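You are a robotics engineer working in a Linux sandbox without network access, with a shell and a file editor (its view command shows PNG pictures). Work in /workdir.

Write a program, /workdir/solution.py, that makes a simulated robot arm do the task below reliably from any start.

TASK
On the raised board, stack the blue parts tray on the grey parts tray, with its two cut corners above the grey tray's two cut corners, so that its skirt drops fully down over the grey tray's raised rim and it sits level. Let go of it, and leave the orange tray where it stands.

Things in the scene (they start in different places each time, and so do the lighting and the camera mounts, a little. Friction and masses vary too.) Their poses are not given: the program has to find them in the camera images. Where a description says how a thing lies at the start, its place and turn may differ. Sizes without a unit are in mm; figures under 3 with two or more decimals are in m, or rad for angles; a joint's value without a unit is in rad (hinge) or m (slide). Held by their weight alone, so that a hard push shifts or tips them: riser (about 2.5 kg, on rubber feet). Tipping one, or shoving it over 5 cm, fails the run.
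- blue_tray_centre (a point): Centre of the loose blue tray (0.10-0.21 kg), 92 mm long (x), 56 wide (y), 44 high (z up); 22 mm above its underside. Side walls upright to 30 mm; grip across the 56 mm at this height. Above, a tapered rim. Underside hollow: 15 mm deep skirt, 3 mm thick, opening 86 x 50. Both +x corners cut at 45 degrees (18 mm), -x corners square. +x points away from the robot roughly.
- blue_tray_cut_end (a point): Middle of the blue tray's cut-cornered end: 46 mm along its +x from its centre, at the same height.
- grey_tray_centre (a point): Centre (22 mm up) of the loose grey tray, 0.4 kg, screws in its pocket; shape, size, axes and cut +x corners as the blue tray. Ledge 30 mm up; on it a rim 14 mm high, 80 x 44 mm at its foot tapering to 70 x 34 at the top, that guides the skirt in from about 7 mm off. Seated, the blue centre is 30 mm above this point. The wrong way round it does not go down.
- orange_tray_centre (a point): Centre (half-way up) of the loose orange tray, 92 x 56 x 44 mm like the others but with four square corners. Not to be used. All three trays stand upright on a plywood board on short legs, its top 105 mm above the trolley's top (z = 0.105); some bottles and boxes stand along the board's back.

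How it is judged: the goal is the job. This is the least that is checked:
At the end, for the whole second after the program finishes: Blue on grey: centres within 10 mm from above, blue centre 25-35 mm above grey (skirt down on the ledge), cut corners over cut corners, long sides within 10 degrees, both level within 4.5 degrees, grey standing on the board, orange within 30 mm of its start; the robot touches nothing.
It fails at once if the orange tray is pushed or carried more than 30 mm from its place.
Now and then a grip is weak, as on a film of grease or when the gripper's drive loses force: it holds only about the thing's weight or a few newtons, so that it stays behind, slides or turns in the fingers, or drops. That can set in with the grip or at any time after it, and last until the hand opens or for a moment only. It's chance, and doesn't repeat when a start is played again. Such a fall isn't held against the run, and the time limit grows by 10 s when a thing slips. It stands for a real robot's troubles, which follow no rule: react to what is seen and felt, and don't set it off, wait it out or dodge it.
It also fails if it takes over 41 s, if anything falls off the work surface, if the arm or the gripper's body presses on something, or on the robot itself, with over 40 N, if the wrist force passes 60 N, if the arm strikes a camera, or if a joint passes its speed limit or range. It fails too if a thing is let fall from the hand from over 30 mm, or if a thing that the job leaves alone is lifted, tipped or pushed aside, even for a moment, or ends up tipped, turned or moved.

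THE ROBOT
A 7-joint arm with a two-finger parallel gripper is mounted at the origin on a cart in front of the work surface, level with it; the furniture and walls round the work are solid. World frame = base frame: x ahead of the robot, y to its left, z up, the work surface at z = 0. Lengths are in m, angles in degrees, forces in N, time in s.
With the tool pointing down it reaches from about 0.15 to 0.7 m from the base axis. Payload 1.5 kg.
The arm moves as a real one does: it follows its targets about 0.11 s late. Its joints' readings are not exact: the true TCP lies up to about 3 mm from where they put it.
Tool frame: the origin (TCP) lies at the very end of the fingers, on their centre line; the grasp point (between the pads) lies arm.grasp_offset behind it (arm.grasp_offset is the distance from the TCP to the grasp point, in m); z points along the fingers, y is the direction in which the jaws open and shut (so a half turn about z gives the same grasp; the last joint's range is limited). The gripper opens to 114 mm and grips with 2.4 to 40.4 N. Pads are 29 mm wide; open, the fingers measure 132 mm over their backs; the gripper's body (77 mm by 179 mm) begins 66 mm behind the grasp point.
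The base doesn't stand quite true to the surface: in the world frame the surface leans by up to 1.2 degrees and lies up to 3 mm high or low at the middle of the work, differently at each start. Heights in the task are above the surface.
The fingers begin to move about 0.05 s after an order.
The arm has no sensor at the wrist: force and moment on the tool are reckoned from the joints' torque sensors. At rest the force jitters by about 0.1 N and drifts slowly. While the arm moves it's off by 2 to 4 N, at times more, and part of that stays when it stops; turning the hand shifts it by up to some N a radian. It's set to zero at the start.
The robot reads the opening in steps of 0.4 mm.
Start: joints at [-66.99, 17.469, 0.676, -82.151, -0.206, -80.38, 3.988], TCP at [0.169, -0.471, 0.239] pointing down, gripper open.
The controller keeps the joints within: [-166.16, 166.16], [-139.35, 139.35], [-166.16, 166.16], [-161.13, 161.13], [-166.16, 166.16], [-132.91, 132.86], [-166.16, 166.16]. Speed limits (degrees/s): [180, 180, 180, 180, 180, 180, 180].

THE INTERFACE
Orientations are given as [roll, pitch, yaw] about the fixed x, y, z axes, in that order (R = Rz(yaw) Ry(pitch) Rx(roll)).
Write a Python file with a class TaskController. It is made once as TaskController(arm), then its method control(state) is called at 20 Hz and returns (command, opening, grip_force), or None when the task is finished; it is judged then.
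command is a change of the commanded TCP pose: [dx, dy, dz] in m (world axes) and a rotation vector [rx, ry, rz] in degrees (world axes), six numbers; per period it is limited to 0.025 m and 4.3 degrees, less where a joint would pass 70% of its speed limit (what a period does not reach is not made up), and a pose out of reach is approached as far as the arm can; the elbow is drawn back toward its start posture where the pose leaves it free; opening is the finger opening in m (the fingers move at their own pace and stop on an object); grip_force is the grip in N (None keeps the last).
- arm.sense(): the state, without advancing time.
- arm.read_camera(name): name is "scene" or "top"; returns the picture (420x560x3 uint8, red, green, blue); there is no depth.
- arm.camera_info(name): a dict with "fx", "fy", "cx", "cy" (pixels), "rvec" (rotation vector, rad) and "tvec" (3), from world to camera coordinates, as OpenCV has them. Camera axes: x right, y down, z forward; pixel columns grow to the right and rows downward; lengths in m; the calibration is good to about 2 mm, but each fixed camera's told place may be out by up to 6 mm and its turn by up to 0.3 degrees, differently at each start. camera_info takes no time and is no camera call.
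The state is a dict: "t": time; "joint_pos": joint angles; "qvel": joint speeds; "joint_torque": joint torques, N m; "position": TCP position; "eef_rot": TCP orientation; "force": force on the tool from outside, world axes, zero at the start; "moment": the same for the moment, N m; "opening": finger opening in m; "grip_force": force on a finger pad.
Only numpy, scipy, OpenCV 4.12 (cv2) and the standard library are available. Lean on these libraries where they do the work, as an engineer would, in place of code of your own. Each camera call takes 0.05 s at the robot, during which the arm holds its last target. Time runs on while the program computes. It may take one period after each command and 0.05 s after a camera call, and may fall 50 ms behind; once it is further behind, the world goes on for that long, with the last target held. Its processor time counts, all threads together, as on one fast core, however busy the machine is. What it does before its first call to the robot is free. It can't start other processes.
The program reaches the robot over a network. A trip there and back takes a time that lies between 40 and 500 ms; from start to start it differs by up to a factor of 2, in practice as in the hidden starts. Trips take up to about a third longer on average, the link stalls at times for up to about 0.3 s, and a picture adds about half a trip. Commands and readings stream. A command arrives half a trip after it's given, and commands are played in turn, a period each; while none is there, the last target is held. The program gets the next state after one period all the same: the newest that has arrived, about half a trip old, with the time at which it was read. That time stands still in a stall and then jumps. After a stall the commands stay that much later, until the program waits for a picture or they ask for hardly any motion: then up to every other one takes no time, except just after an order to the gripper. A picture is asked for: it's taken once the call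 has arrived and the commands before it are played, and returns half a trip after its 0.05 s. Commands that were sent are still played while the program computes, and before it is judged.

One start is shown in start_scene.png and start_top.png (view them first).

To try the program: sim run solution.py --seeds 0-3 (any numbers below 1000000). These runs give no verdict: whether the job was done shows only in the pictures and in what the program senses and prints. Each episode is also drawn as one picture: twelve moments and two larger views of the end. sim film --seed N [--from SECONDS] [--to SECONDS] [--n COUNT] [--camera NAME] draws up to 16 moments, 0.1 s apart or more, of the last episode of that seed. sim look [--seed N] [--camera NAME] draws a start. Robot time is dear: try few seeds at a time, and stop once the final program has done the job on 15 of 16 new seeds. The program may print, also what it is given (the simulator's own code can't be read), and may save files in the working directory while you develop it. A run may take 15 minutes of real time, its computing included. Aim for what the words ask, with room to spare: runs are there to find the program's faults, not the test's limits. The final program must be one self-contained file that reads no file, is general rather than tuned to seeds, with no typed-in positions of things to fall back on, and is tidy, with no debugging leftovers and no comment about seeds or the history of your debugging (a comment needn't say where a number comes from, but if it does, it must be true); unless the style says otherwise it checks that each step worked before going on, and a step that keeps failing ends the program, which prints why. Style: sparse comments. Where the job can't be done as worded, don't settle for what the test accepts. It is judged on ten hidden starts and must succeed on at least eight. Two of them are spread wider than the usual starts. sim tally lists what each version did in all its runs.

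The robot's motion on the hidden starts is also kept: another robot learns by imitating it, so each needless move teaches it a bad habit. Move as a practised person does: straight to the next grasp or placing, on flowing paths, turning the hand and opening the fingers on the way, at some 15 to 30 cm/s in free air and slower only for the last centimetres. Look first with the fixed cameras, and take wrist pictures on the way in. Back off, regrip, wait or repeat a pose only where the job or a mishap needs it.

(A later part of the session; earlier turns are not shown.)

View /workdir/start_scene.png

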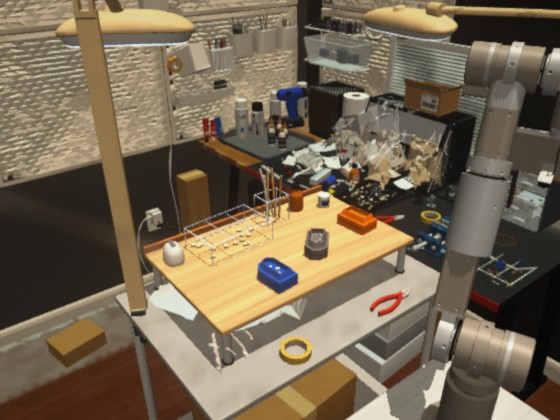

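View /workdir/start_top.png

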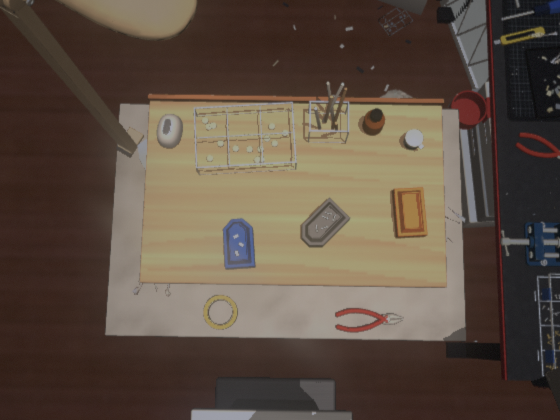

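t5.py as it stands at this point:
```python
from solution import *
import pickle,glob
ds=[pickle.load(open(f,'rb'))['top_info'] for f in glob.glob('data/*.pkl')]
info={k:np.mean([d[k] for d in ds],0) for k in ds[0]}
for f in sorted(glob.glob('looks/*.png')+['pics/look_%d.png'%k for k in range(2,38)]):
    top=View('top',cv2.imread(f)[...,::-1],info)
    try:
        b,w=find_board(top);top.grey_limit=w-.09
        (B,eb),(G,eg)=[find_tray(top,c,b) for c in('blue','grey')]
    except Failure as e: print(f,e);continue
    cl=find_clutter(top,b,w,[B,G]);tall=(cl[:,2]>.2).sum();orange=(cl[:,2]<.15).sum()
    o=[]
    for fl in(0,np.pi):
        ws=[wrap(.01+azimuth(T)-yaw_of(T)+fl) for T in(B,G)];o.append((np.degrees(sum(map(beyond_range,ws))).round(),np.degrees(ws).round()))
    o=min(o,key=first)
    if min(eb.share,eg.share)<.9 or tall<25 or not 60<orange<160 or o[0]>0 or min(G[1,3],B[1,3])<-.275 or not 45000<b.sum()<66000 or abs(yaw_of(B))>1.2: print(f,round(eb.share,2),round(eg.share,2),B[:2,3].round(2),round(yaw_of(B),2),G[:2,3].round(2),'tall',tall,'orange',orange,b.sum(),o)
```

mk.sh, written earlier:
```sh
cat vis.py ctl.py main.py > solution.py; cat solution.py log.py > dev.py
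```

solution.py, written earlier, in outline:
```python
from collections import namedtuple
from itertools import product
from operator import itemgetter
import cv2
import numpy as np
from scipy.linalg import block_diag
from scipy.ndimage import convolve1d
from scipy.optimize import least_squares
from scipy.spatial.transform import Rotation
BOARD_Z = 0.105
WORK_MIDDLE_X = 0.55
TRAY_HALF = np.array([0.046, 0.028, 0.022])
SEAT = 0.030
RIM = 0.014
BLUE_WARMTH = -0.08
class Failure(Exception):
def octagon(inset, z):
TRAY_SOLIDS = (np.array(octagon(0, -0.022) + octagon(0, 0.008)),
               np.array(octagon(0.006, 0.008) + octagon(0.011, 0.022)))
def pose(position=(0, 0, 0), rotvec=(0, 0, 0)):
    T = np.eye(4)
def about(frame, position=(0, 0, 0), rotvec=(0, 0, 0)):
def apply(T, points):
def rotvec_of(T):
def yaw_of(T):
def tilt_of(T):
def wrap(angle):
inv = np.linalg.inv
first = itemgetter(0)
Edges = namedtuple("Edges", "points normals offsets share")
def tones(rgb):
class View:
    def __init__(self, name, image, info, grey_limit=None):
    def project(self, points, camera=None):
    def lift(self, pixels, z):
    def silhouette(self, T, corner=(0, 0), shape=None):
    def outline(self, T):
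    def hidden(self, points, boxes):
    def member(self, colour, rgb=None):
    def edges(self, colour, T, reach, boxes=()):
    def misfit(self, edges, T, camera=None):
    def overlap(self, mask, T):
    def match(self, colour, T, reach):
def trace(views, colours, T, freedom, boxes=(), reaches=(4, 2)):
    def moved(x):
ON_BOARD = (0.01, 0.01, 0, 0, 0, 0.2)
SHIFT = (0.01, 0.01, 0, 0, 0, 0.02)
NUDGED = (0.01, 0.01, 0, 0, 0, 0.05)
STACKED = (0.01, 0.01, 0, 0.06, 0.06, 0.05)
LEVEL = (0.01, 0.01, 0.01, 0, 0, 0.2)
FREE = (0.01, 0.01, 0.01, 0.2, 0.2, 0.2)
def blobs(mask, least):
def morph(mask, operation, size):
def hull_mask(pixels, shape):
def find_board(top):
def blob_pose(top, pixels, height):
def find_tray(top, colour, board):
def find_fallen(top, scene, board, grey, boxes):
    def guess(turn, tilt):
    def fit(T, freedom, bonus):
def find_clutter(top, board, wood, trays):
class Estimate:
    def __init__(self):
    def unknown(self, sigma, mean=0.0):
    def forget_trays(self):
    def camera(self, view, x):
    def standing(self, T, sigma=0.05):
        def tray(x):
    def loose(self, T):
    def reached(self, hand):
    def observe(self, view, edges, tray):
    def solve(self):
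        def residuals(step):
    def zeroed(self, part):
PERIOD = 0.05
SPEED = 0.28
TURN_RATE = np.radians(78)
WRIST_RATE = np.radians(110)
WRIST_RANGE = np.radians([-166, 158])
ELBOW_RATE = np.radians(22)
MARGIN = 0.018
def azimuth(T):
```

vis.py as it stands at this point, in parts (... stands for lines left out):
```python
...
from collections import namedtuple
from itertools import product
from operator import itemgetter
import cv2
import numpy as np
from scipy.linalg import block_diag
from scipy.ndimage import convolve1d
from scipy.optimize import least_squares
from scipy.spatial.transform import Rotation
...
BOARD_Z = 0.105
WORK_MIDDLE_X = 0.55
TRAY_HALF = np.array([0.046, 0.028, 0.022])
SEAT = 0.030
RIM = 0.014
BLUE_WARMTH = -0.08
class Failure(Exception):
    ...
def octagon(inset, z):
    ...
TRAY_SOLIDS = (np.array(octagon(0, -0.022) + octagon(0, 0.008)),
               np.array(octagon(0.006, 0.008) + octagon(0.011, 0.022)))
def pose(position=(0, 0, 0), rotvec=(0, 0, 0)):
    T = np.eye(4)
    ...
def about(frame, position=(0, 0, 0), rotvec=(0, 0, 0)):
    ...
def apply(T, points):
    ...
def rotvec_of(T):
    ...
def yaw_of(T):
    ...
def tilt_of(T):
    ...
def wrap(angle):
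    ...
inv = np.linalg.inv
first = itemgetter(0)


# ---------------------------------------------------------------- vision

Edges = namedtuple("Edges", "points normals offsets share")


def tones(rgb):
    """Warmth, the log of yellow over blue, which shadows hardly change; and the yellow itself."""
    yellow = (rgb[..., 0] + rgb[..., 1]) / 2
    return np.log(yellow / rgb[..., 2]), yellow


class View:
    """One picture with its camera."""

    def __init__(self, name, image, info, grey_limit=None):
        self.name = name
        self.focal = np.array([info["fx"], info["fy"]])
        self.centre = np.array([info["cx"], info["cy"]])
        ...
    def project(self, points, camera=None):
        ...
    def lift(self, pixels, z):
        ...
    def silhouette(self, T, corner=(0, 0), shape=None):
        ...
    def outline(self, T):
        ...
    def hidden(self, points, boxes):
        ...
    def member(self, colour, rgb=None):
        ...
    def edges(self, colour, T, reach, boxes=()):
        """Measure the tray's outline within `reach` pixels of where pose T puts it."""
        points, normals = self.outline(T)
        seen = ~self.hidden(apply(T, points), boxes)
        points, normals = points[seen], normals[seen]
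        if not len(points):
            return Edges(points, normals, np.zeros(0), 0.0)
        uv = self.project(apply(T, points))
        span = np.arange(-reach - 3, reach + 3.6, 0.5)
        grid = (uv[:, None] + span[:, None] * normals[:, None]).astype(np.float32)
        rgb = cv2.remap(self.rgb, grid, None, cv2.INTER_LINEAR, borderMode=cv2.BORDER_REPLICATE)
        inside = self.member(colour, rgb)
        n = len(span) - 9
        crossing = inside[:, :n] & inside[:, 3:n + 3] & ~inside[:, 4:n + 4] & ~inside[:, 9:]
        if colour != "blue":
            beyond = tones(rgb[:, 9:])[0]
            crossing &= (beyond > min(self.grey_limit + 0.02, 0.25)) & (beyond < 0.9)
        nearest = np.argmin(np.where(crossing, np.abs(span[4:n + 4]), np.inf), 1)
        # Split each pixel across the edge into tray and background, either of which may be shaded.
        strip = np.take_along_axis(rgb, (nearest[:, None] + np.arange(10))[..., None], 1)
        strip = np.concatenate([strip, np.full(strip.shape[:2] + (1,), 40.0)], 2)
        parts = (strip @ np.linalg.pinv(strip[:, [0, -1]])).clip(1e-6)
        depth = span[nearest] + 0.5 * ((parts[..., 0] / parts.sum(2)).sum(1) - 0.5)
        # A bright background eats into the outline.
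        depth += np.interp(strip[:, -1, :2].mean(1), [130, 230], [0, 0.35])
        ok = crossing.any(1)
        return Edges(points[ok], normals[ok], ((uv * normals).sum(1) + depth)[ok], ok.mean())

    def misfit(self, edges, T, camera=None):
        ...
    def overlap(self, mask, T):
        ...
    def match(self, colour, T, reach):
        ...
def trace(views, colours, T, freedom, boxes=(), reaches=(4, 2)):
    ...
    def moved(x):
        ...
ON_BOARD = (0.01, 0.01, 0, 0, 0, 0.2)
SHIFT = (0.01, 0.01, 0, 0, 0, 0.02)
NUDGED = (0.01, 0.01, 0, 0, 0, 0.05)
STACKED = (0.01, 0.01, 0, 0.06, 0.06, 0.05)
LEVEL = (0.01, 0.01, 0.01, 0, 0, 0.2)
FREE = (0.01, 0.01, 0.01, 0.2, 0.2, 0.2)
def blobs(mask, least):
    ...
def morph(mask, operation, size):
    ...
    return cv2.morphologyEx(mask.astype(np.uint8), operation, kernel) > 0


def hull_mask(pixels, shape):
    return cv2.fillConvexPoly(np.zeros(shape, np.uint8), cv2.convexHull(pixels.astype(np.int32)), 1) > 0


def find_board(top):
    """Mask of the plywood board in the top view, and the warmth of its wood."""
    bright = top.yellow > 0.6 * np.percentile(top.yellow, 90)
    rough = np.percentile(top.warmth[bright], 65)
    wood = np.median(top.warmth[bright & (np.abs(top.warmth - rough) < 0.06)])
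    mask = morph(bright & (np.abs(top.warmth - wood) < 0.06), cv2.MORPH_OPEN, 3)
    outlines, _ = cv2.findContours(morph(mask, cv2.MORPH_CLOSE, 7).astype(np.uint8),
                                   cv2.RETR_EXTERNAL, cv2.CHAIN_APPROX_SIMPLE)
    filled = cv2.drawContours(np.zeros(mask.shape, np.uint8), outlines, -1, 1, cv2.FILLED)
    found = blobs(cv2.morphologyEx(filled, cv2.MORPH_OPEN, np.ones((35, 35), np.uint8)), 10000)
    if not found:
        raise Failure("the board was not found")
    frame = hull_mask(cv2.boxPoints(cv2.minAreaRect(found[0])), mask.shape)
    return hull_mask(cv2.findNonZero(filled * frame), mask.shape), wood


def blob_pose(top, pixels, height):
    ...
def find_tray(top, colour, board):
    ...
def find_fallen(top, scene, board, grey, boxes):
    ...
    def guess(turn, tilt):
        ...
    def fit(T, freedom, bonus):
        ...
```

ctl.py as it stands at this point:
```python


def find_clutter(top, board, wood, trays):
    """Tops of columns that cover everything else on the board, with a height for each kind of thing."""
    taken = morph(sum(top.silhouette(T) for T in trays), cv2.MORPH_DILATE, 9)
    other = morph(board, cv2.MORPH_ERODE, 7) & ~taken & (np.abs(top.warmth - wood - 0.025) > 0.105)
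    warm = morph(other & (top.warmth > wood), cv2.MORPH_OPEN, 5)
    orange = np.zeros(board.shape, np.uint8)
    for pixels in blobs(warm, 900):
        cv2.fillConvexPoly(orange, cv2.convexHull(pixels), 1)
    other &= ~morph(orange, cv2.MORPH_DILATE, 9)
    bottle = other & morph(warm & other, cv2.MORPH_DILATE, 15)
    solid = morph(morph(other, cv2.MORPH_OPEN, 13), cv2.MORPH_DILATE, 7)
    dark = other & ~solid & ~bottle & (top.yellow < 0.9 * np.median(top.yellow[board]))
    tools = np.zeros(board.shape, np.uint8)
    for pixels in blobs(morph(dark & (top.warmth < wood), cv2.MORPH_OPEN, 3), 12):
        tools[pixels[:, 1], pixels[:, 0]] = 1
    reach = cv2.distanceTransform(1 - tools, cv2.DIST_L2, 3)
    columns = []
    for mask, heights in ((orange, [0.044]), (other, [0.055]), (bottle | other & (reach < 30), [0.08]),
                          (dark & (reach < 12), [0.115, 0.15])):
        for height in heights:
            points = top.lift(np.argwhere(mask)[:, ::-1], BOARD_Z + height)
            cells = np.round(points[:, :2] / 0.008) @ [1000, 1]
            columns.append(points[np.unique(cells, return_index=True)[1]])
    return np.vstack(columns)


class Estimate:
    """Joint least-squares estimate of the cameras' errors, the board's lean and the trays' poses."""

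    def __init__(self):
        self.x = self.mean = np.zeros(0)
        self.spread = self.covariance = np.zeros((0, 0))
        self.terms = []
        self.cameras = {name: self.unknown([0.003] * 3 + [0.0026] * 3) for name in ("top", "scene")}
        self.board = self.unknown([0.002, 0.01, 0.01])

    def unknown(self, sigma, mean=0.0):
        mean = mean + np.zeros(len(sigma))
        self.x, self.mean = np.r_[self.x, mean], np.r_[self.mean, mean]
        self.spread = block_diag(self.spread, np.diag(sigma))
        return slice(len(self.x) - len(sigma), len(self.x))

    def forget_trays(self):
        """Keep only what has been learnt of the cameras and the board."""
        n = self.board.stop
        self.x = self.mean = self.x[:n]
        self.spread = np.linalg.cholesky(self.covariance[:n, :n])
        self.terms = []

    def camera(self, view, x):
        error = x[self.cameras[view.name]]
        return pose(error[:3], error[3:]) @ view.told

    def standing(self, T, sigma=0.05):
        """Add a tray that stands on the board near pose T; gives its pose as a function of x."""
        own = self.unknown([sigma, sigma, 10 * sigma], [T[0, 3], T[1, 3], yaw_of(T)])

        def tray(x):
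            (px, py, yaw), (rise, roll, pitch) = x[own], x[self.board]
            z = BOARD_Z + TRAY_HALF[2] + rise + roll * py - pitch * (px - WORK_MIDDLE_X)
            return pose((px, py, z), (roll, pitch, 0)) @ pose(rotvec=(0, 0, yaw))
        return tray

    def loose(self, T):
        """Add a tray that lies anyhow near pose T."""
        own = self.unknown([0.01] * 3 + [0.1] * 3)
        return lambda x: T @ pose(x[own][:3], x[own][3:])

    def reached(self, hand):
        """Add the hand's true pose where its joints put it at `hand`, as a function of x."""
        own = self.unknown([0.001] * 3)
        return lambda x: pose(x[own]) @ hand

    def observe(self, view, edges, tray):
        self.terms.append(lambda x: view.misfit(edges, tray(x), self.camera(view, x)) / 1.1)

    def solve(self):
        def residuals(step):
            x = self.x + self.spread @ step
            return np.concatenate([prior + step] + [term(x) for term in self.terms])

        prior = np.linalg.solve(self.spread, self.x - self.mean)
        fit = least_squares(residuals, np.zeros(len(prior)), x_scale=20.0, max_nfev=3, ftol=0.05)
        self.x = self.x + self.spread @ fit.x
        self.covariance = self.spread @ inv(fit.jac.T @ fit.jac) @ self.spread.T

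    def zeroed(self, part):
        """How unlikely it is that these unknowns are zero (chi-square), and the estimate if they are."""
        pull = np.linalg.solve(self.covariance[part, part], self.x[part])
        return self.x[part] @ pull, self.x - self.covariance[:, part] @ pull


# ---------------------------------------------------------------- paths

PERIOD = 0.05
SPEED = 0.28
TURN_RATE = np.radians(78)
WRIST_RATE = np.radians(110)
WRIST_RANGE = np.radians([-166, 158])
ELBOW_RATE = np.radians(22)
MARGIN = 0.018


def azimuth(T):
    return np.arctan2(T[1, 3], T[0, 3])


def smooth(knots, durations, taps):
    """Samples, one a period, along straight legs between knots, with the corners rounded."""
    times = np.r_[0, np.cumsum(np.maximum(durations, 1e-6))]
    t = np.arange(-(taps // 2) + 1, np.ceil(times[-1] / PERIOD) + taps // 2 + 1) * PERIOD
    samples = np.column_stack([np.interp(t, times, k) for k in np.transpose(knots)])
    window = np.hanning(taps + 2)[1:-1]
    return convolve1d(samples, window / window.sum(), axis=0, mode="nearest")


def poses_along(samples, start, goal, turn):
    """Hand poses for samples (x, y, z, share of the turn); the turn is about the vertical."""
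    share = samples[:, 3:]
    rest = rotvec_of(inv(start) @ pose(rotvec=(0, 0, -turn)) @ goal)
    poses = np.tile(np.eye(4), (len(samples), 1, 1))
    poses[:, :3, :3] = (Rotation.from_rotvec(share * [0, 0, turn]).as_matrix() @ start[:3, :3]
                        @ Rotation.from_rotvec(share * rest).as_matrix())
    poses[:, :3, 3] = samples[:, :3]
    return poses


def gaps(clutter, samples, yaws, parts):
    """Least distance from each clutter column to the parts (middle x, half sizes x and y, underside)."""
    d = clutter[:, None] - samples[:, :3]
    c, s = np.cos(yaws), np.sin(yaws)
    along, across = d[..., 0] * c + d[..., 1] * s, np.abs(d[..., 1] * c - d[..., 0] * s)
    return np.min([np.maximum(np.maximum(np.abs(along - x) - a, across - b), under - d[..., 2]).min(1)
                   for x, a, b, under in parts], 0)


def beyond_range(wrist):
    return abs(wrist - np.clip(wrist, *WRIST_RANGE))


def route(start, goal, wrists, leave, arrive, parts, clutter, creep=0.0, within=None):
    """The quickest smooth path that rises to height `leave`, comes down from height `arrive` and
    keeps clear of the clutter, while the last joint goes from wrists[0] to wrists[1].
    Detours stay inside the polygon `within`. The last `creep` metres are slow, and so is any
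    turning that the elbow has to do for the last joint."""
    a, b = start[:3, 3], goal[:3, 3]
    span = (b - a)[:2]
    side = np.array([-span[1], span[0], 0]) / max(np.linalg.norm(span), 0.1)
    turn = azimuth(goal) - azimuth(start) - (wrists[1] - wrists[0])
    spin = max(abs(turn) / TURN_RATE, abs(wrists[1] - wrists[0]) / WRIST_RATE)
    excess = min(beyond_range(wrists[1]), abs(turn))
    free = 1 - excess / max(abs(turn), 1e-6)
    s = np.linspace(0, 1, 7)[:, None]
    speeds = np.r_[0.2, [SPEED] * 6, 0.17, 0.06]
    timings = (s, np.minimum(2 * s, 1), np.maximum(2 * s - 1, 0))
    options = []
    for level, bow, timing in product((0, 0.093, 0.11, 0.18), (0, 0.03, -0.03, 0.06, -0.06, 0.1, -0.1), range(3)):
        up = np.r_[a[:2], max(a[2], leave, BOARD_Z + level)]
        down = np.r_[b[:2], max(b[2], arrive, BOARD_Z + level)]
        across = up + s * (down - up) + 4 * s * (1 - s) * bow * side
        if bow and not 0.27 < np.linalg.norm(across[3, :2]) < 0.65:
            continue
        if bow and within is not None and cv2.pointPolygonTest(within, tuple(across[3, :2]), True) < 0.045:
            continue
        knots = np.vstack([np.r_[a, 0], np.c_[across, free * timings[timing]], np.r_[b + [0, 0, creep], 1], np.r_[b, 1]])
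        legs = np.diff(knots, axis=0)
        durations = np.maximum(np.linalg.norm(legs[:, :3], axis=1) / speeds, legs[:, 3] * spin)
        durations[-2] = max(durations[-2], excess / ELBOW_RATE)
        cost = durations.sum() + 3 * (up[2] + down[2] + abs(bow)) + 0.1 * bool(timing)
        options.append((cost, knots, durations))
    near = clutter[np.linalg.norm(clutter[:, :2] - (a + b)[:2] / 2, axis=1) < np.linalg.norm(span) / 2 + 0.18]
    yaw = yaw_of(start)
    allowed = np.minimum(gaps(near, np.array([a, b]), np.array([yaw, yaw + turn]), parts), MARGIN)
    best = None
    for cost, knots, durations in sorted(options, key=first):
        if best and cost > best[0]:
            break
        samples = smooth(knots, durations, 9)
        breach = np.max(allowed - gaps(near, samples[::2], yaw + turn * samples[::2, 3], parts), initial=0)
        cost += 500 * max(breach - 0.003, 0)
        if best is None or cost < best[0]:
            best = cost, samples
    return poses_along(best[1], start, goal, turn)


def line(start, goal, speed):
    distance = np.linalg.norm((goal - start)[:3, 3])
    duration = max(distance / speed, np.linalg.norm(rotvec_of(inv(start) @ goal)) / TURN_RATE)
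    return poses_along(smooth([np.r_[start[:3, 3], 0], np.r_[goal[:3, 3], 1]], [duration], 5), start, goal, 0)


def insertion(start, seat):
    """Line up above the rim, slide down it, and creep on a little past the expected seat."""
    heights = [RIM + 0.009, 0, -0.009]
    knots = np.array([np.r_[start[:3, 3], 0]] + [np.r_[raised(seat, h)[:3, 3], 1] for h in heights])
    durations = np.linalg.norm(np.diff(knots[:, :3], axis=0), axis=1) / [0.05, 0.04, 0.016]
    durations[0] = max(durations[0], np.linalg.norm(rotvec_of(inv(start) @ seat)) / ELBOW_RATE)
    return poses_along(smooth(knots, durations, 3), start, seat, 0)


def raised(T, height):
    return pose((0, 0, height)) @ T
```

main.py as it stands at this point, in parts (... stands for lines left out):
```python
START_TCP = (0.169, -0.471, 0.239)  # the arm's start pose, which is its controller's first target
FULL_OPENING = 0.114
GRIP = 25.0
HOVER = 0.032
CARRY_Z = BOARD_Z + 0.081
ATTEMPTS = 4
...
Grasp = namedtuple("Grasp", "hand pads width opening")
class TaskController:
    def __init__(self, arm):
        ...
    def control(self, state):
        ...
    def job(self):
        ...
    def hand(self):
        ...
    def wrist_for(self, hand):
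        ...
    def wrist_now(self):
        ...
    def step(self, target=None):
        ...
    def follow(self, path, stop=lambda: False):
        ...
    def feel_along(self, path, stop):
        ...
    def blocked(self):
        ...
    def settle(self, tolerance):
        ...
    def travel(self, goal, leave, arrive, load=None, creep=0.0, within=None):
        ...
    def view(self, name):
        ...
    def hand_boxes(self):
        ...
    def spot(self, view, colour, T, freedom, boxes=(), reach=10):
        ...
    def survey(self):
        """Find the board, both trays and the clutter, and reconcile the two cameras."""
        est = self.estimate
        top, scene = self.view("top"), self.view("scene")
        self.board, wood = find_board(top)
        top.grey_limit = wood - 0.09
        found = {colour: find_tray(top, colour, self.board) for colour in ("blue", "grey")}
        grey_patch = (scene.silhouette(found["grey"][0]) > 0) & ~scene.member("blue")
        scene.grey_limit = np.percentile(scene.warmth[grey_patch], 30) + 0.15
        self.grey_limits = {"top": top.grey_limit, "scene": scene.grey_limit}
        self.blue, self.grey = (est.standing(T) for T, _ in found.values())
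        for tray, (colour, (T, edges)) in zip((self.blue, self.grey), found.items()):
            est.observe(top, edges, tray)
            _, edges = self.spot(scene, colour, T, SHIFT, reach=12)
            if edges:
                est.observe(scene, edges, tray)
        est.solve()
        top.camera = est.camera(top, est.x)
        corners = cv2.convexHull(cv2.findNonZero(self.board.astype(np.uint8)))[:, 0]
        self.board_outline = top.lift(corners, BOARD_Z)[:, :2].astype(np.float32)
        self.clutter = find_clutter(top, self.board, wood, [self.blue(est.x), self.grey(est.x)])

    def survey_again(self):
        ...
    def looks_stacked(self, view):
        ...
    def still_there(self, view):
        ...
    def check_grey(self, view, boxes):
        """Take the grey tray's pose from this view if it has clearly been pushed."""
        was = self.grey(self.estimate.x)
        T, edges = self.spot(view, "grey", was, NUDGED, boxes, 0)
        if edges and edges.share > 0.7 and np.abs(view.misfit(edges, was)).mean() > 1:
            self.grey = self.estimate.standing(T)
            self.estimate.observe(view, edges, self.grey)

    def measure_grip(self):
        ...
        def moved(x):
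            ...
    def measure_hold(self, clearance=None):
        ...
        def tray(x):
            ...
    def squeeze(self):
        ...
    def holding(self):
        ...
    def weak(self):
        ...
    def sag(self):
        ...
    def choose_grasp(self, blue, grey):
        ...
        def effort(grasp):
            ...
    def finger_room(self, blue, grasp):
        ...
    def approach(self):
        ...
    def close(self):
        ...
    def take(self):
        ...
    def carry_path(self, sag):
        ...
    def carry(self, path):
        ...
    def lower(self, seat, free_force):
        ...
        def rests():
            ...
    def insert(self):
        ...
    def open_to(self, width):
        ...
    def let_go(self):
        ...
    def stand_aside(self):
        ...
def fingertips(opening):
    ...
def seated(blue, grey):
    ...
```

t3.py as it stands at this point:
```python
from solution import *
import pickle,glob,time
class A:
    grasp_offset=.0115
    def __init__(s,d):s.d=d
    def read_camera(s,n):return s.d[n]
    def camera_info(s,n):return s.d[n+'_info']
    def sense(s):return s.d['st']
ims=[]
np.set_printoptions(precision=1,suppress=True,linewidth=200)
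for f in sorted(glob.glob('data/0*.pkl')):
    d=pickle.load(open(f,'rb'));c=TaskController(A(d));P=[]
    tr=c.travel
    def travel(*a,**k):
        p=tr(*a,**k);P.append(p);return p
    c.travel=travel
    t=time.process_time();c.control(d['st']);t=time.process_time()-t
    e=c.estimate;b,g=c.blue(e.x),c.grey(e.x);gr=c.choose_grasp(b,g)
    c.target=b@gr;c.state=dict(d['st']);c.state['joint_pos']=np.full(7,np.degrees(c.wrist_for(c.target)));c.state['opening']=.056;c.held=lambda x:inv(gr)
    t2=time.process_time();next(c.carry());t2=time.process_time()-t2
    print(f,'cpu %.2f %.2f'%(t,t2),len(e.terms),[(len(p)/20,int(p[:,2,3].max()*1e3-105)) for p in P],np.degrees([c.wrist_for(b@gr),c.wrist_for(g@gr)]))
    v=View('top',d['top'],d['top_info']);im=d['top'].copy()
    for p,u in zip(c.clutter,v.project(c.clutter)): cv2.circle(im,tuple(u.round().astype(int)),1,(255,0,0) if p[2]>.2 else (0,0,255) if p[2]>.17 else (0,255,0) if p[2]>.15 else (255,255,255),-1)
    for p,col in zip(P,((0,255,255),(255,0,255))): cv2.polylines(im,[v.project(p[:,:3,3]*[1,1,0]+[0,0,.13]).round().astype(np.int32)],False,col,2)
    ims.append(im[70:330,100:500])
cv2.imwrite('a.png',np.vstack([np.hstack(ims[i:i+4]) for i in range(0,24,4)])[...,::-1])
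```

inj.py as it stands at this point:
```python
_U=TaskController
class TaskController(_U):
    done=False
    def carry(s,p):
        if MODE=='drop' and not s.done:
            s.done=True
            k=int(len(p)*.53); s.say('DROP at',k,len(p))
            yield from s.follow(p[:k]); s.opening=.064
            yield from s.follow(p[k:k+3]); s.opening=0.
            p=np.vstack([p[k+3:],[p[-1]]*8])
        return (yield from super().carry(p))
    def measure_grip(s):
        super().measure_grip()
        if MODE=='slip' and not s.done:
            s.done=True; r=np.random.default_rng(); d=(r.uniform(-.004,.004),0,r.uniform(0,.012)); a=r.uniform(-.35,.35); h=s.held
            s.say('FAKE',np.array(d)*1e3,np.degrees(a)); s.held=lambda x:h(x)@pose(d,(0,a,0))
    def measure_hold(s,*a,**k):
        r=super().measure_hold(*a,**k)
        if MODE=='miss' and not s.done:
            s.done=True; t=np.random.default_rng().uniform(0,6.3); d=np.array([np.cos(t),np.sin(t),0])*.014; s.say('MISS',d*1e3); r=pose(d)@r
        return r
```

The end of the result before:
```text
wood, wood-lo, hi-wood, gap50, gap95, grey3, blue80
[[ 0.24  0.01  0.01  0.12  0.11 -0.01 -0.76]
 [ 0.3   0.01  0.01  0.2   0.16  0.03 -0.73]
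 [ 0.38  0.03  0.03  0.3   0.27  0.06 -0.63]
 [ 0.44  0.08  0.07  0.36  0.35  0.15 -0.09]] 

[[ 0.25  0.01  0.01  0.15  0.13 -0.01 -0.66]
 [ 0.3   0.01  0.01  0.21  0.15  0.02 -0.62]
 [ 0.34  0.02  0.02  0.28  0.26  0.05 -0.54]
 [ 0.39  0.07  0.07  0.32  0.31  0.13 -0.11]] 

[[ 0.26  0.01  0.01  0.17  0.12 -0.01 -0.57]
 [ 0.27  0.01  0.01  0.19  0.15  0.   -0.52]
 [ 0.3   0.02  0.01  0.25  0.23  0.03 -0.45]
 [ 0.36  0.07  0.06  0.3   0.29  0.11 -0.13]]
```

```bash
cd /workdir; python3 - <<'E'
s=open('vis.py').read()
def rep(a,b):
    global s
    assert a in s,a
    s=s.replace(a,b)
a=s.index('def tones');b=s.index('class View')
s=s[:a]+'''def tones(rgb):
    """Warmth, the log of green over blue, which light and shade hardly change; and brightness."""
    return np.log(rgb[..., 1] / rgb[..., 2]), (rgb[..., 0] + rgb[..., 1]) / 2


'''+s[b:]
s=s.replace("yellow","brightness")
rep("min(self.grey_limit + 0.02, 0.25)","min(self.grey_limit + 0.02, 0.22)")
rep('''def find_board(top):''','''def find_board(top):''')
open('vis.py','w').write(s)
s=open('ctl.py').read()
s=s.replace("yellow","brightness")
a=s.index('    other = morph(board');b=s.index('    other &= ~morph(orange')
s=s[:a]+'''    free = morph(board, cv2.MORPH_ERODE, 7) & ~taken
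    amber = np.log(top.brightness / top.rgb[..., 2])
    warm = morph(free & (amber > np.median(amber[board]) + 0.14), cv2.MORPH_OPEN, 5)
    other = warm | free & (top.warmth < wood - 0.07)
    orange = np.zeros(board.shape, bool)
    for pixels in blobs(warm, 700):
        orange |= hull_mask(pixels, board.shape)
'''+s[b:]
rep("morph(dark & (top.warmth < wood), cv2","morph(dark, cv2")
rep("(bottle | other & (reach < 30), [0.08]),\n                          (dark & (reach < 12), [0.115, 0.15])","(bottle | other & (reach < 30), [0.08]),\n                          (dark & (reach < 12) | (reach < 2), [0.115, 0.15])")
open('ctl.py','w').write(s)
s=open('main.py').read()
rep("wood - 0.09","wood - 0.085");rep(", 30) + 0.15",", 30) + 0.13")
open('main.py','w').write(s)
E
sh mk.sh; sed -i 's/w-.09/w-.085/' t5.py; python3 t5.py
cat > t8.py <<'E'
from solution import *
import pickle,glob
for f in sorted(glob.glob('data/0*.pkl')):
    d=pickle.load(open(f,'rb'))
    top,sc=[View(n,d[n],d[n+'_info']) for n in('top','scene')]
    b,w=find_board(top);top.grey_limit=w-.085;s=f
    for c in('blue','grey'):
        T,e=find_tray(top,c,b)
        sc.grey_limit=np.percentile(sc.warmth[(sc.silhouette(T)>0)&(sc.warmth>BLUE_WARMTH)],30)+.13
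        T2,(e2,)=trace([sc],[c],sc.match(c,T,12),ON_BOARD)
        s+=f' | sh {e.share:.2f} {e2.share:.2f} bias {top.misfit(e,T).mean():5.2f} {sc.misfit(e2,T2).mean():5.2f} {np.degrees(wrap(yaw_of(T2)-yaw_of(T))):4.1f}'
    print(s,'%.2f'%sc.grey_limit)
E
python3 t8.py; OMP_NUM_THREADS=1 python3 - <<'E'
import re
t=open('/workdir/t3.py').read()
t=t[:t.index("    c.target=b@gr")]+'''    c.target=b@gr.hand;c.state=dict(d['st']);c.state['joint_pos']=np.full(7,np.degrees(c.wrist_for(c.target)));c.held=lambda x:inv(gr.hand);c.carry_path(0)
    print(f,'cpu %.2f'%t,[(len(p)/20,int(p[:,2,3].max()*1e3-105)) for p in P],gr.pads[0,3],gr.width,'room %.3f'%c.finger_room(b,gr))
'''+t[t.index("    v=View("):]
open('/workdir/t3.py','w').write(t)
E
OMP_NUM_THREADS=1 python3 t3.py
```

View /workdir/a.png

```text
looks/104.png 0.96 0.87 [ 0.54 -0.24] -0.35 [ 0.48 -0.07] tall 177 orange 108 57554 (np.float64(0.0), array([ -4., -68.]))
looks/115.png 1.0 0.89 [ 0.53 -0.19] -0.18 [0.55 0.16] tall 120 orange 101 53693 (np.float64(0.0), array([-9., 58.]))
looks/141.png 1.0 1.0 [ 0.49 -0.04] -0.21 [0.5  0.11] tall 262 orange 108 56643 (np.float64(6.0), array([-172.,  -10.]))
looks/146.png 0.97 0.99 [ 0.47 -0.28] -0.02 [0.45 0.17] tall 107 orange 101 51685 (np.float64(0.0), array([-29.,  22.]))
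looks/151.png 0.99 1.0 [0.58 0.18] 0.48 [ 0.5  -0.25] tall 14 orange 104 54756 (np.float64(0.0), array([-10., -93.]))
looks/159.png 1.0 1.0 [0.48 0.1 ] 0.49 [ 0.5  -0.28] tall 263 orange 100 55368 (np.float64(0.0), array([-16., 116.]))
looks/169.png 0.82 0.98 [0.55 0.01] 0.32 [ 0.56 -0.27] tall 94 orange 108 55333 (np.float64(0.0), array([ -16., -148.]))
looks/171.png 1.0 1.0 [0.5  0.14] 0.16 [ 0.52 -0.09] tall 112 orange 105 53899 (np.float64(5.0), array([   7., -171.]))
looks/174.png 1.0 0.84 [0.51 0.08] 0.3 [ 0.42 -0.07] tall 173 orange 107 56317 (np.float64(0.0), array([  -7., -131.]))
looks/183.png 1.0 0.98 [ 0.49 -0.22] -0.14 [0.47 0.18] tall 147 orange 103 55317 (np.float64(4.0), array([-16., 162.]))
looks/191.png 0.71 1.0 [ 0.54 -0.28] 0.02 [0.49 0.03] tall 138 orange 104 52891 (np.float64(0.0), array([ -27., -153.]))
looks/198.png 0.89 1.0 [ 0.6  -0.29] -0.17 [0.54 0.06] tall 109 orange 108 52007 (np.float64(0.0), array([-15., -14.]))
looks/206.png 1.0 0.81 [ 0.59 -0.11] 0.19 [0.53 0.22] tall 208 orange 101 54933 (np.float64(0.0), array([-21.,  17.]))
pics/look_28.png 1.0 0.96 [ 0.43 -0.28] 0.11 [ 0.47 -0.1 ] tall 129 orange 105 57017 (np.float64(0.0), array([-39.,  26.]))
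pics/look_31.png 1.0 1.0 [ 0.52 -0.03] -0.18 [ 0.5  -0.27] tall 233 orange 104 56048 (np.float64(6.0), array([-172.,   -4.]))
pics/look_8.png 1.0 1.0 [ 0.47 -0.16] 0.03 [0.53 0.04] tall 143 orange 102 52782 (np.float64(2.0), array([-20., 160.]))
data/000.pkl | sh 0.98 1.00 bias -0.26  0.22  0.4 | sh 0.97 1.00 bias -0.30  0.26  0.7 0.25
data/001.pkl | sh 1.00 1.00 bias -0.38 -0.09  0.7 | sh 0.98 0.89 bias -0.12  0.21 -1.9 0.26
data/002.pkl | sh 1.00 1.00 bias -0.13  0.27  0.2 | sh 0.97 0.86 bias -0.08  0.35  0.4 0.24
data/003.pkl | sh 1.00 1.00 bias -0.05 -0.01 -0.4 | sh 1.00 1.00 bias  0.03  0.16  0.3 0.19
data/004.pkl | sh 1.00 0.90 bias  0.03 -0.01  0.3 | sh 1.00 0.95 bias -0.30  0.07  0.9 0.31
data/005.pkl | sh 1.00 1.00 bias  0.02  0.21 -0.5 | sh 1.00 0.72 bias -0.15  0.12 -0.5 0.26
data/006.pkl | sh 1.00 1.00 bias -0.06 -0.05  1.2 | sh 1.00 1.00 bias -0.22 -0.08  0.4 0.23
data/007.pkl | sh 1.00 1.00 bias  0.11  0.06 -1.2 | sh 1.00 1.00 bias -0.16  0.17 -1.3 0.31
data/008.pkl | sh 1.00 1.00 bias  0.03  0.00 -0.8 | sh 1.00 0.94 bias -0.12 -0.01 -0.0 0.28
data/009.pkl | sh 1.00 1.00 bias -0.15  0.26 -0.1 | sh 1.00 0.67 bias -0.22  0.04  1.1 0.22
data/010.pkl | sh 1.00 1.00 bias -0.30 -0.13  0.1 | sh 0.97 1.00 bias -0.22 -0.06  0.9 0.30
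data/011.pkl | sh 1.00 1.00 bias -0.18  0.02 -0.1 | sh 1.00 0.99 bias -0.01  0.11 -0.2 0.19
data/012.pkl | sh 1.00 0.81 bias -0.22 -0.01  1.6 | sh 1.00 0.98 bias -0.25  0.09  0.9 0.27
data/013.pkl | sh 0.90 0.82 bias -0.31 -0.02 -2.1 | sh 0.99 0.75 bias -0.17 -0.04  1.0 0.20
data/014.pkl | sh 1.00 1.00 bias -0.27  0.08  0.6 | sh 0.97 1.00 bias -0.29  0.12  0.6 0.24
data/015.pkl | sh 1.00 1.00 bias -0.04 -0.10 -0.4 | sh 1.00 1.00 bias -0.25  0.02  0.2 0.31
data/016.pkl | sh 1.00 1.00 bias -0.13 -0.03 -1.0 | sh 1.00 1.00 bias -0.21  0.12 -1.3 0.27
data/017.pkl | sh 1.00 0.98 bias -0.11  0.21 -0.5 | sh 1.00 0.73 bias -0.02  0.13 -0.4 0.23
data/018.pkl | sh 1.00 1.00 bias -0.01  0.15  1.5 | sh 1.00 1.00 bias -0.21 -0.11  0.7 0.38
data/019.pkl | sh 1.00 1.00 bias -0.09  0.07  0.3 | sh 1.00 0.92 bias -0.18 -0.04  0.3 0.26
data/020.pkl | sh 1.00 1.00 bias -0.17  0.02 -0.0 | sh 1.00 0.94 bias -0.21  0.13  0.1 0.28
data/021.pkl | sh 1.00 0.95 bias  0.04 -0.05 -1.5 | sh 1.00 1.00 bias -0.18  0.16 -0.3 0.18
data/022.pkl | sh 1.00 1.00 bias -0.01  0.20 -1.3 | sh 1.00 1.00 bias  0.06  0.20  0.1 0.23
data/023.pkl | sh 1.00 0.93 bias -0.25  0.02  0.8 | sh 1.00 1.00 bias -0.19  0.07  0.1 0.22
data/000.pkl cpu 0.10 [(2.7, 133), (2.05, 81)] -0.002 0.056 room 0.050
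data/001.pkl cpu 0.10 [(3.45, 133), (2.25, 81)] -0.002 0.056 room 0.050
data/002.pkl cpu 0.10 [(3.15, 133), (1.85, 93)] -0.002 0.056 room 0.023
data/003.pkl cpu 0.10 [(2.45, 133), (1.75, 81)] -0.002 0.056 room 0.050
data/004.pkl cpu 0.10 [(3.3, 133), (1.7, 81)] -0.002 0.056 room 0.043
data/005.pkl cpu 0.09 [(3.8, 133), (3.05, 81)] -0.002 0.056 room 0.050
data/006.pkl cpu 0.09 [(3.1, 133), (1.65, 81)] -0.002 0.056 room 0.012
data/007.pkl cpu 0.09 [(3.3, 133), (1.7, 81)] -0.002 0.056 room 0.050
data/008.pkl cpu 0.10 [(2.4, 133), (1.6, 93)] -0.002 0.056 room 0.045
data/009.pkl cpu 0.11 [(3.1, 133), (2.7, 110)] -0.002 0.056 room 0.032
data/010.pkl cpu 0.10 [(3.05, 133), (1.6, 81)] -0.002 0.056 room 0.019
data/011.pkl cpu 0.10 [(2.55, 133), (1.95, 81)] -0.002 0.056 room 0.050
data/012.pkl cpu 0.10 [(2.5, 133), (2.35, 110)] 0.012 0.056 room 0.000
data/013.pkl cpu 0.10 [(2.65, 133), (3.1, 81)] -0.002 0.056 room 0.025
data/014.pkl cpu 0.09 [(3.25, 133), (2.65, 93)] -0.002 0.056 room 0.040
data/015.pkl cpu 0.09 [(3.35, 133), (1.2, 80)] -0.002 0.056 room 0.014
data/016.pkl cpu 0.10 [(2.8, 133), (2.85, 81)] -0.002 0.056 room 0.033
data/017.pkl cpu 0.09 [(3.55, 133), (2.15, 81)] -0.002 0.056 room 0.050
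data/018.pkl cpu 0.09 [(2.5, 133), (1.35, 81)] -0.002 0.056 room 0.050
data/019.pkl cpu 0.10 [(3.25, 133), (2.1, 81)] -0.002 0.056 room 0.041
data/020.pkl cpu 0.10 [(2.85, 133), (1.25, 81)] -0.002 0.056 room 0.026
data/021.pkl cpu 0.10 [(2.2, 133), (1.5, 81)] -0.002 0.056 room 0.050
data/022.pkl cpu 0.10 [(2.95, 133), (2.9, 81)] -0.002 0.056 room 0.031
data/023.pkl cpu 0.10 [(2.75, 133), (3.1, 81)] -0.002 0.056 room 0.009
```

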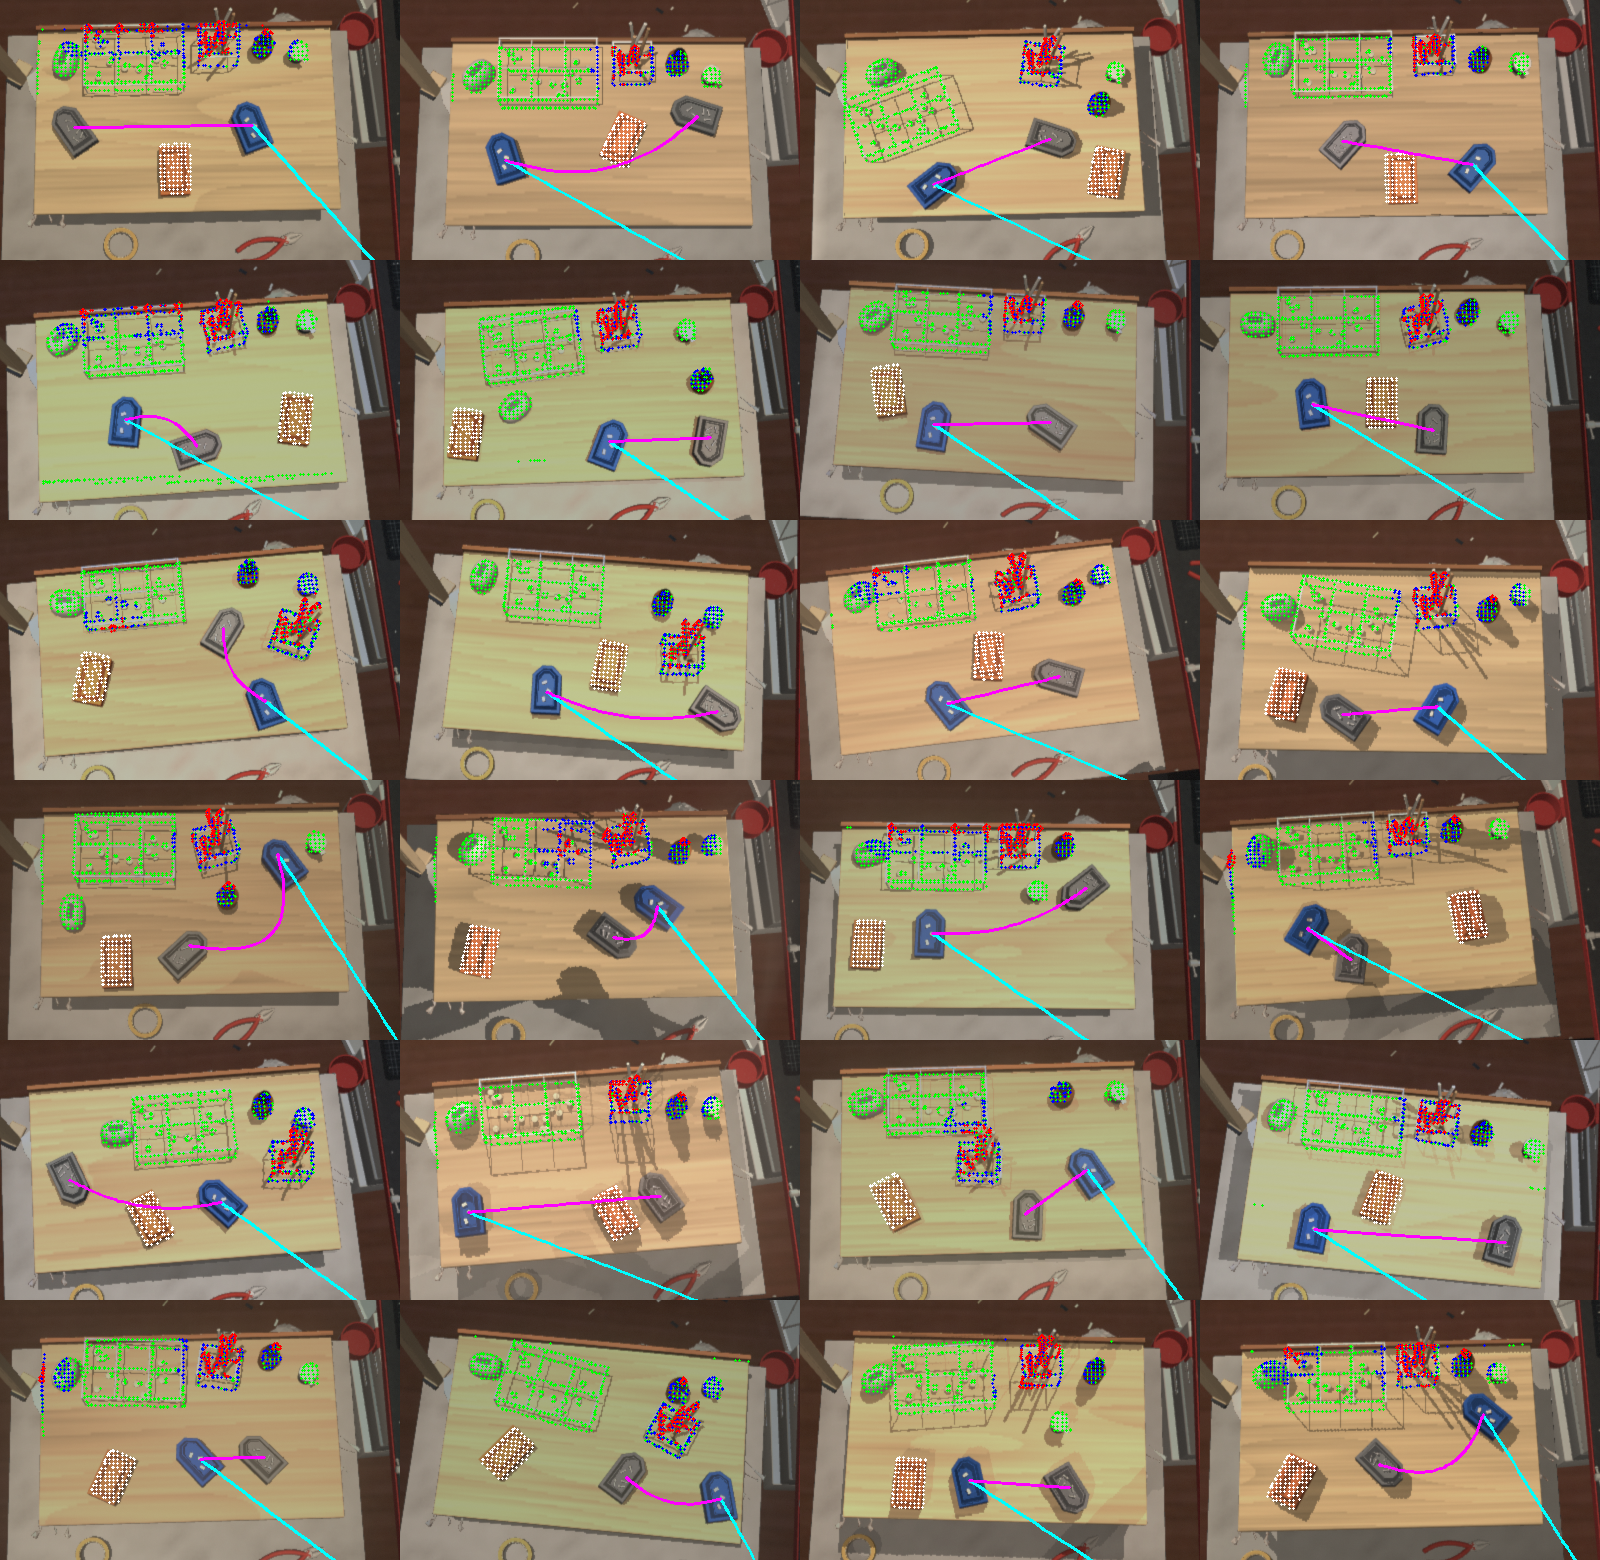

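```bash
cd /workdir; python3 - <<'E'
s=open('ctl.py').read()
def rep(a,b):
    global s
    assert a in s,a
    s=s.replace(a,b)
rep("cv2.MORPH_ERODE, 7) & ~taken","cv2.MORPH_ERODE, 15) & ~taken");rep("wood - 0.07","wood - 0.085")
rep("dark = other & ~solid","dark = free & ~solid");rep("morph(dark, cv2","morph(dark & other, cv2");rep("(dark & (reach < 12) | (reach < 2), [","(dark & (reach < 10), [")
open('ctl.py','w').write(s)
E
sh mk.sh; sed -i 's/ or o\[0\]>0//' t5.py; python3 t5.py | cut -c1-100; sim run dev.py --seeds 141,171,159,146,185,169,151 | grep -v drawn; sim run dev_drop.py --seeds 14
```

```text
looks/104.png 0.96 0.87 [ 0.54 -0.24] -0.35 [ 0.48 -0.07] tall 161 orange 108 57554 (np.float64(0.0)
looks/115.png 1.0 0.89 [ 0.53 -0.19] -0.18 [0.55 0.16] tall 104 orange 101 53693 (np.float64(0.0), a
looks/146.png 0.97 0.99 [ 0.47 -0.28] -0.02 [0.45 0.17] tall 109 orange 101 51685 (np.float64(0.0), 
looks/159.png 1.0 1.0 [0.48 0.1 ] 0.49 [ 0.5  -0.28] tall 144 orange 100 55368 (np.float64(0.0), arr
looks/169.png 0.82 0.98 [0.55 0.01] 0.32 [ 0.56 -0.27] tall 86 orange 108 55333 (np.float64(0.0), ar
looks/174.png 1.0 0.84 [0.51 0.08] 0.3 [ 0.42 -0.07] tall 154 orange 107 56317 (np.float64(0.0), arr
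looks/191.png 0.71 1.0 [ 0.54 -0.28] 0.02 [0.49 0.03] tall 88 orange 104 52891 (np.float64(0.0), arr
looks/198.png 0.89 1.0 [ 0.6  -0.29] -0.17 [0.54 0.06] tall 120 orange 108 52007 (np.float64(0.0), a
looks/206.png 1.0 0.81 [ 0.59 -0.11] 0.19 [0.53 0.22] tall 175 orange 101 54933 (np.float64(0.0), ar
pics/look_28.png 1.0 0.96 [ 0.43 -0.28] 0.11 [ 0.47 -0.1 ] tall 179 orange 105 57017 (np.float64(0.0
seed 141: ran (11.35 s, 0.16 s of it while the program computed)
  peaks (forces smoothed over 0.04 s; joint_speed as a share of its limit): {'wrist_N': 8.49, 'joint_speed': 0.47}
  printed:
    4.28 approach True [-2.  0. -1.] 0.056 room 50
    4.72 close op 56.0 F 25.0 q7 -157 at [508.5 -50.  114.3]
    7.73 carry True op 56.0 F 25.0 q7 -6 at [535.2 100.5 176.6]
    7.95 grey 0.19 1.00 50 
    7.95 hold () {} corr [ -1.1  -2.4 -32.2] [0.1 0.4 0.1] slip [-0.6  0.1  0.4] chi 0.0 0.0
    8.96 contact dz 2.1 F [0.2 0.2 5.2] xy [-0.3 -0.7]
       seated True [0.6 0.9 0. ] [-2.7 -0.1  0.5]
    runs/020.pkl
seed 171: ran (10.63 s, 0.16 s of it while the program computed)
  peaks (forces smoothed over 0.04 s; joint_speed as a share of its limit): {'wrist_N': 6.85, 'joint_speed': 0.53}
  printed:
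    3.67 approach True [-2.  0. -1.] 0.056 room 50
    4.12 close op 56.0 F 25.0 q7 15 at [477.5 135.1 111.2]
    7.26 carry True op 56.0 F 25.0 q7 -164 at [515.  -90.5 177.8]
    7.38 grey 0.25 1.00 45 
    7.38 hold () {} corr [  2.1   0.1 -33. ] [-0.3 -0.   0.1] slip [1.  1.1 0. ] chi 0.1 0.0
    8.38 contact dz 1.0 F [-2.3 -0.8  5.7] xy [-0.6  0.3]
       seated True [ 2.3 -1.2  0.1] [-0.3 -0.2  0.4]
    runs/019.pkl
seed 159: ran (11.29 s, 0.17 s of it while the program computed)
  peaks (forces smoothed over 0.04 s; joint_speed as a share of its limit): {'wrist_N': 8.69, 'joint_speed': 0.34}
  printed:
    3.65 approach True [-2.  0. -1.] 0.056 room 35
    4.10 close op 56.0 F 25.0 q7 -9 at [473.  108.7 112.5]
    7.47 carry True op 56.0 F 25.0 q7 112 at [ 534.6 -269.9  180. ]
    7.63 grey 0.33 0.98 41 
    7.63 hold () {} corr [  2.7   1.3 -30.3] [-0.1 -0.5  0.1] slip [ 2.  -0.8 -0.5] chi 0.4 0.1
    8.85 contact dz -0.7 F [ 0.5 -1.6  4.9] xy [ 0.1 -0.7]
       seated True [ 0.9 -1.6  0. ] [-0.4  0.4  0.2]
    runs/021.pkl
seed 146: ran (9.64 s, 0.16 s of it while the program computed)
  peaks (forces smoothed over 0.04 s; joint_speed as a share of its limit): {'wrist_N': 11.39, 'joint_speed': 0.2}
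  printed:
    2.58 approach True [-2.  0. -1.] 0.056 room 50
    3.02 close op 56.0 F 25.0 q7 -16 at [ 450.3 -263.2  117.1]
    5.73 carry True op 56.0 F 25.0 q7 35 at [459.5 188.1 176.4]
    5.89 grey 0.21 0.98 55 
    5.89 hold () {} corr [ -1.2   0.7 -31.4] [0.2 0.  0.4] slip [ 3.5 -1.6 -3. ] chi 1.6 0.2
    7.25 contact dz -3.4 F [-0.5 -1.1  6.8] xy [0.6 0.7]
       seated True [-3.5  1.3 -0. ] [ 0.3  0.  -0.5]
    runs/022.pkl
seed 185: ran (9.27 s, 0.15 s of it while the program computed)
  peaks (forces smoothed over 0.04 s; joint_speed as a share of its limit): {'wrist_N': 7.12, 'joint_speed': 0.52}
  printed:
    3.08 approach True [-2.  0. -1.] 0.056 room 21
    3.53 close op 56.0 F 25.0 q7 5 at [ 605.3 -243.1  113.1]
    5.70 carry True op 56.0 F 24.9 q7 96 at [555.8 -57.6 177.9]
    5.87 grey 0.17 0.90 44 
    5.87 hold () {} corr [ -0.9   0.1 -33.4] [ 0.3 -0.3  0.2] slip [-0.1  1.7 -2.3] chi 0.6 0.8
    6.88 contact dz 2.0 F [-0.3  0.4  5.7] xy [-0.5  0.1]
       seated True [ 1.4 -0.2  0. ] [-0.8  0.8  1.6]
    runs/023.pkl
seed 169: ran (10.28 s, 0.22 s of it while the program computed)
  peaks (forces smoothed over 0.04 s; joint_speed as a share of its limit): {'wrist_N': 9.07, 'joint_speed': 0.55}
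  printed:
    3.44 approach True [-2.  0. -1.] 0.056 room 17
    3.84 close op 56.0 F 25.0 q7 -10 at [532.6  15.8 113.4]
    6.58 carry True op 56.0 F 25.0 q7 -142 at [ 575.  -265.3  178.7]
    6.72 grey 0.16 0.92 34 
    6.72 hold () {} corr [  4.3  -1.5 -31.7] [-0.3  0.   0. ] slip [ 0.2 -1.9 -0.9] chi 0.7 0.3
    7.97 contact dz -1.7 F [-2.1  1.8  6.6] xy [-0.1  0. ]
    8.96 spot grey (np.float64(0.71), 22)
       seated True [ 2.8 -0.1 -0. ] [ 0.9 -0.6  1. ]
    runs/024.pkl
seed 151: ran (10.69 s, 0.22 s of it while the program computed)
  peaks (forces smoothed over 0.04 s; joint_speed as a share of its limit): {'wrist_N': 6.66, 'joint_speed': 0.33}
  printed:
    3.97 approach True [-2.  0. -1.] 0.056 room 21
    4.37 close op 56.0 F 25.0 q7 0 at [539.5 197.3 112.1]
    7.24 carry True op 56.0 F 25.0 q7 -91 at [ 496.5 -237.8  176.9]
    7.43 grey 0.09 0.96 44 
    7.43 hold () {} corr [  0.   -1.6 -31.1] [0.2 0.3 0.2] slip [ 2.1 -1.4 -1. ] chi 1.8 0.4
    8.45 contact dz 1.1 F [-1.9  0.1  4.8] xy [-0.4  0.4]
       seated True [0.8 1.6 0. ] [ 0.6  0.  -0.1]
    runs/025.pkl
7 run
seed 14: ran (19.5 s, 0.32 s of it while the program computed)
  peaks (forces smoothed over 0.04 s; joint_speed as a share of its limit): {'wrist_N': 13.09, 'joint_speed': 0.49}
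  printed:
    3.06 approach True [-2.  0. -1.] 0.056 room 50
    3.51 close op 56.0 F 25.0 q7 145 at [ 536.7 -165.2  116.7]
    3.94 DROP at 30 57
    6.29 carry False op 5.7 F 6.0 q7 36 at [506.4  26.1 191.5]
    7.62 spot blue None
    7.62 spot blue None
    7.62 still_there False
       seated False [31.6 73.   5.5] [  9.7  -1.  -48.6]
    10.19 again [508.4  17.1 163.3] tilt 10
    13.85 approach True [-2.  0.  2.] 0.056 room 7
    14.30 close op 56.0 F 24.8 q7 46 at [508.4  13.9 153.2]
    15.83 carry True op 56.0 F 24.8 q7 0 at [514.1  96.4 181.1]
    16.02 grey 0.27 0.96 50 
    16.02 hold () {} corr [ -0.3  -1.5 -31.6] [ 0.3  0.  -0. ] slip [-1.3 -1.1 -0.7] chi 0.3 0.1
    17.07 contact dz 0.5 F [1.4 0.  5.6] xy [-0.6  0.3]
       seated True [1.3 0.3 0. ] [-0.7  0.7  0.6]
    runs/026.pkl
seed 14 drawn, picture: /workdir/pics/film_53_14.png
1 run
```

```bash
cd /workdir; sed -i 's/\.mean() > 1:/.mean() > 0.7:/' main.py; python3 - <<'E'
s=open('inj.py').read()
s=s.replace("    def carry(s,p):\n","""    def carry(s,p):
        if MODE=='side' and not s.done:
            s.done=True; up=raised(s.target,.05); sg=np.sign(up[1,3]*up[0,0])
            yield from s.follow(line(s.target,up,.15)); t=up@pose(rotvec=(sg*1.2,0,0))
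            for q in poses_along(smooth([np.r_[up[:3,3],0],np.r_[up[:3,3],1]],[2.5],5),up,t,0): yield s.step(q)
            yield from s.settle(.004); s.opening=.114
            for _ in range(14): yield s.step()
            b=t@pose((0,0,-.06)); yield from s.follow(line(t,b,.15))
            for q in poses_along(smooth([np.r_[b[:3,3],0],np.r_[up[:3,3]+[0,0,.05],1]],[2],5),b,up,0): yield s.step(q)
            return False
""")
open('inj.py','w').write(s)
E
sed -i 's/drop slip miss/drop slip miss side/' mk.sh; sh mk.sh; sim run dev_side.py --seeds 13,31 | grep -v spot
```

```text
seed 13: ran (24.37 s, 0.23 s of it while the program computed)
  peaks (forces smoothed over 0.04 s; joint_speed as a share of its limit): {'wrist_N': 3.63, 'joint_speed': 0.54}
  printed:
    3.45 approach True [-2.  0. -1.] 0.056 room 50
    3.85 close op 56.0 F 24.9 q7 52 at [468.6  61.6 114.7]
    11.95 still_there False
       seated False [183.1 204.1 -30. ] [  -0.     0.  -101.2]
    14.58 again [450.4  27.5 128.8] tilt 0
    17.40 approach True [-2.  0. -1.] 0.056 room 50
    17.81 close op 56.0 F 25.0 q7 41 at [447.3  28.9 115.2]
    20.26 carry True op 56.0 F 25.0 q7 -82 at [ 578.8 -217.7  174.9]
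    20.41 grey 0.17 1.00 43 
    20.41 hold () {} corr [  1.2   2.5 -31.8] [0.3 0.3 0.1] slip [-1.4  0.1 -0.4] chi 0.3 0.1
    21.47 contact dz -0.5 F [-1.1  1.1  5.5] xy [-0.8  0.3]
       seated True [ 2.3  1.5 -0. ] [-0.1  0.6 -0.1]
    runs/028.pkl
seed 31: ran (22.87 s, 0.24 s of it while the program computed)
  peaks (forces smoothed over 0.04 s; joint_speed as a share of its limit): {'wrist_N': 6.76, 'joint_speed': 0.7}
  printed:
    4.16 approach True [-2.  0. -1.] 0.056 room 50
    4.56 close op 56.0 F 25.0 q7 -131 at [471.6 131.7 113.7]
    14.24 still_there True
    15.34 approach True [-2.  0. -1.] 0.056 room 50
    15.74 close op 56.0 F 24.9 q7 -121 at [465.4 104.9 114.1]
    19.25 carry True op 56.0 F 24.9 q7 1 at [ 589.6 -186.7  177.7]
    19.38 grey 0.35 0.74 28 
    19.38 hold () {} corr [ -6.   -1.9 -32.1] [ 0.   0.2 -0.3] slip [-2.6  0.8  1.8] chi 0.6 0.1
    20.57 contact dz 2.3 F [0.2 1.4 7.1] xy [ 0.1 -0.3]
       seated True [ 2.8 -0.2  0. ] [-0.7  0.3  0.1]
    runs/027.pkl
seed 13 drawn, picture: /workdir/pics/film_55_13.png
seed 31 drawn, picture: /workdir/pics/film_55_31.png
2 run
```

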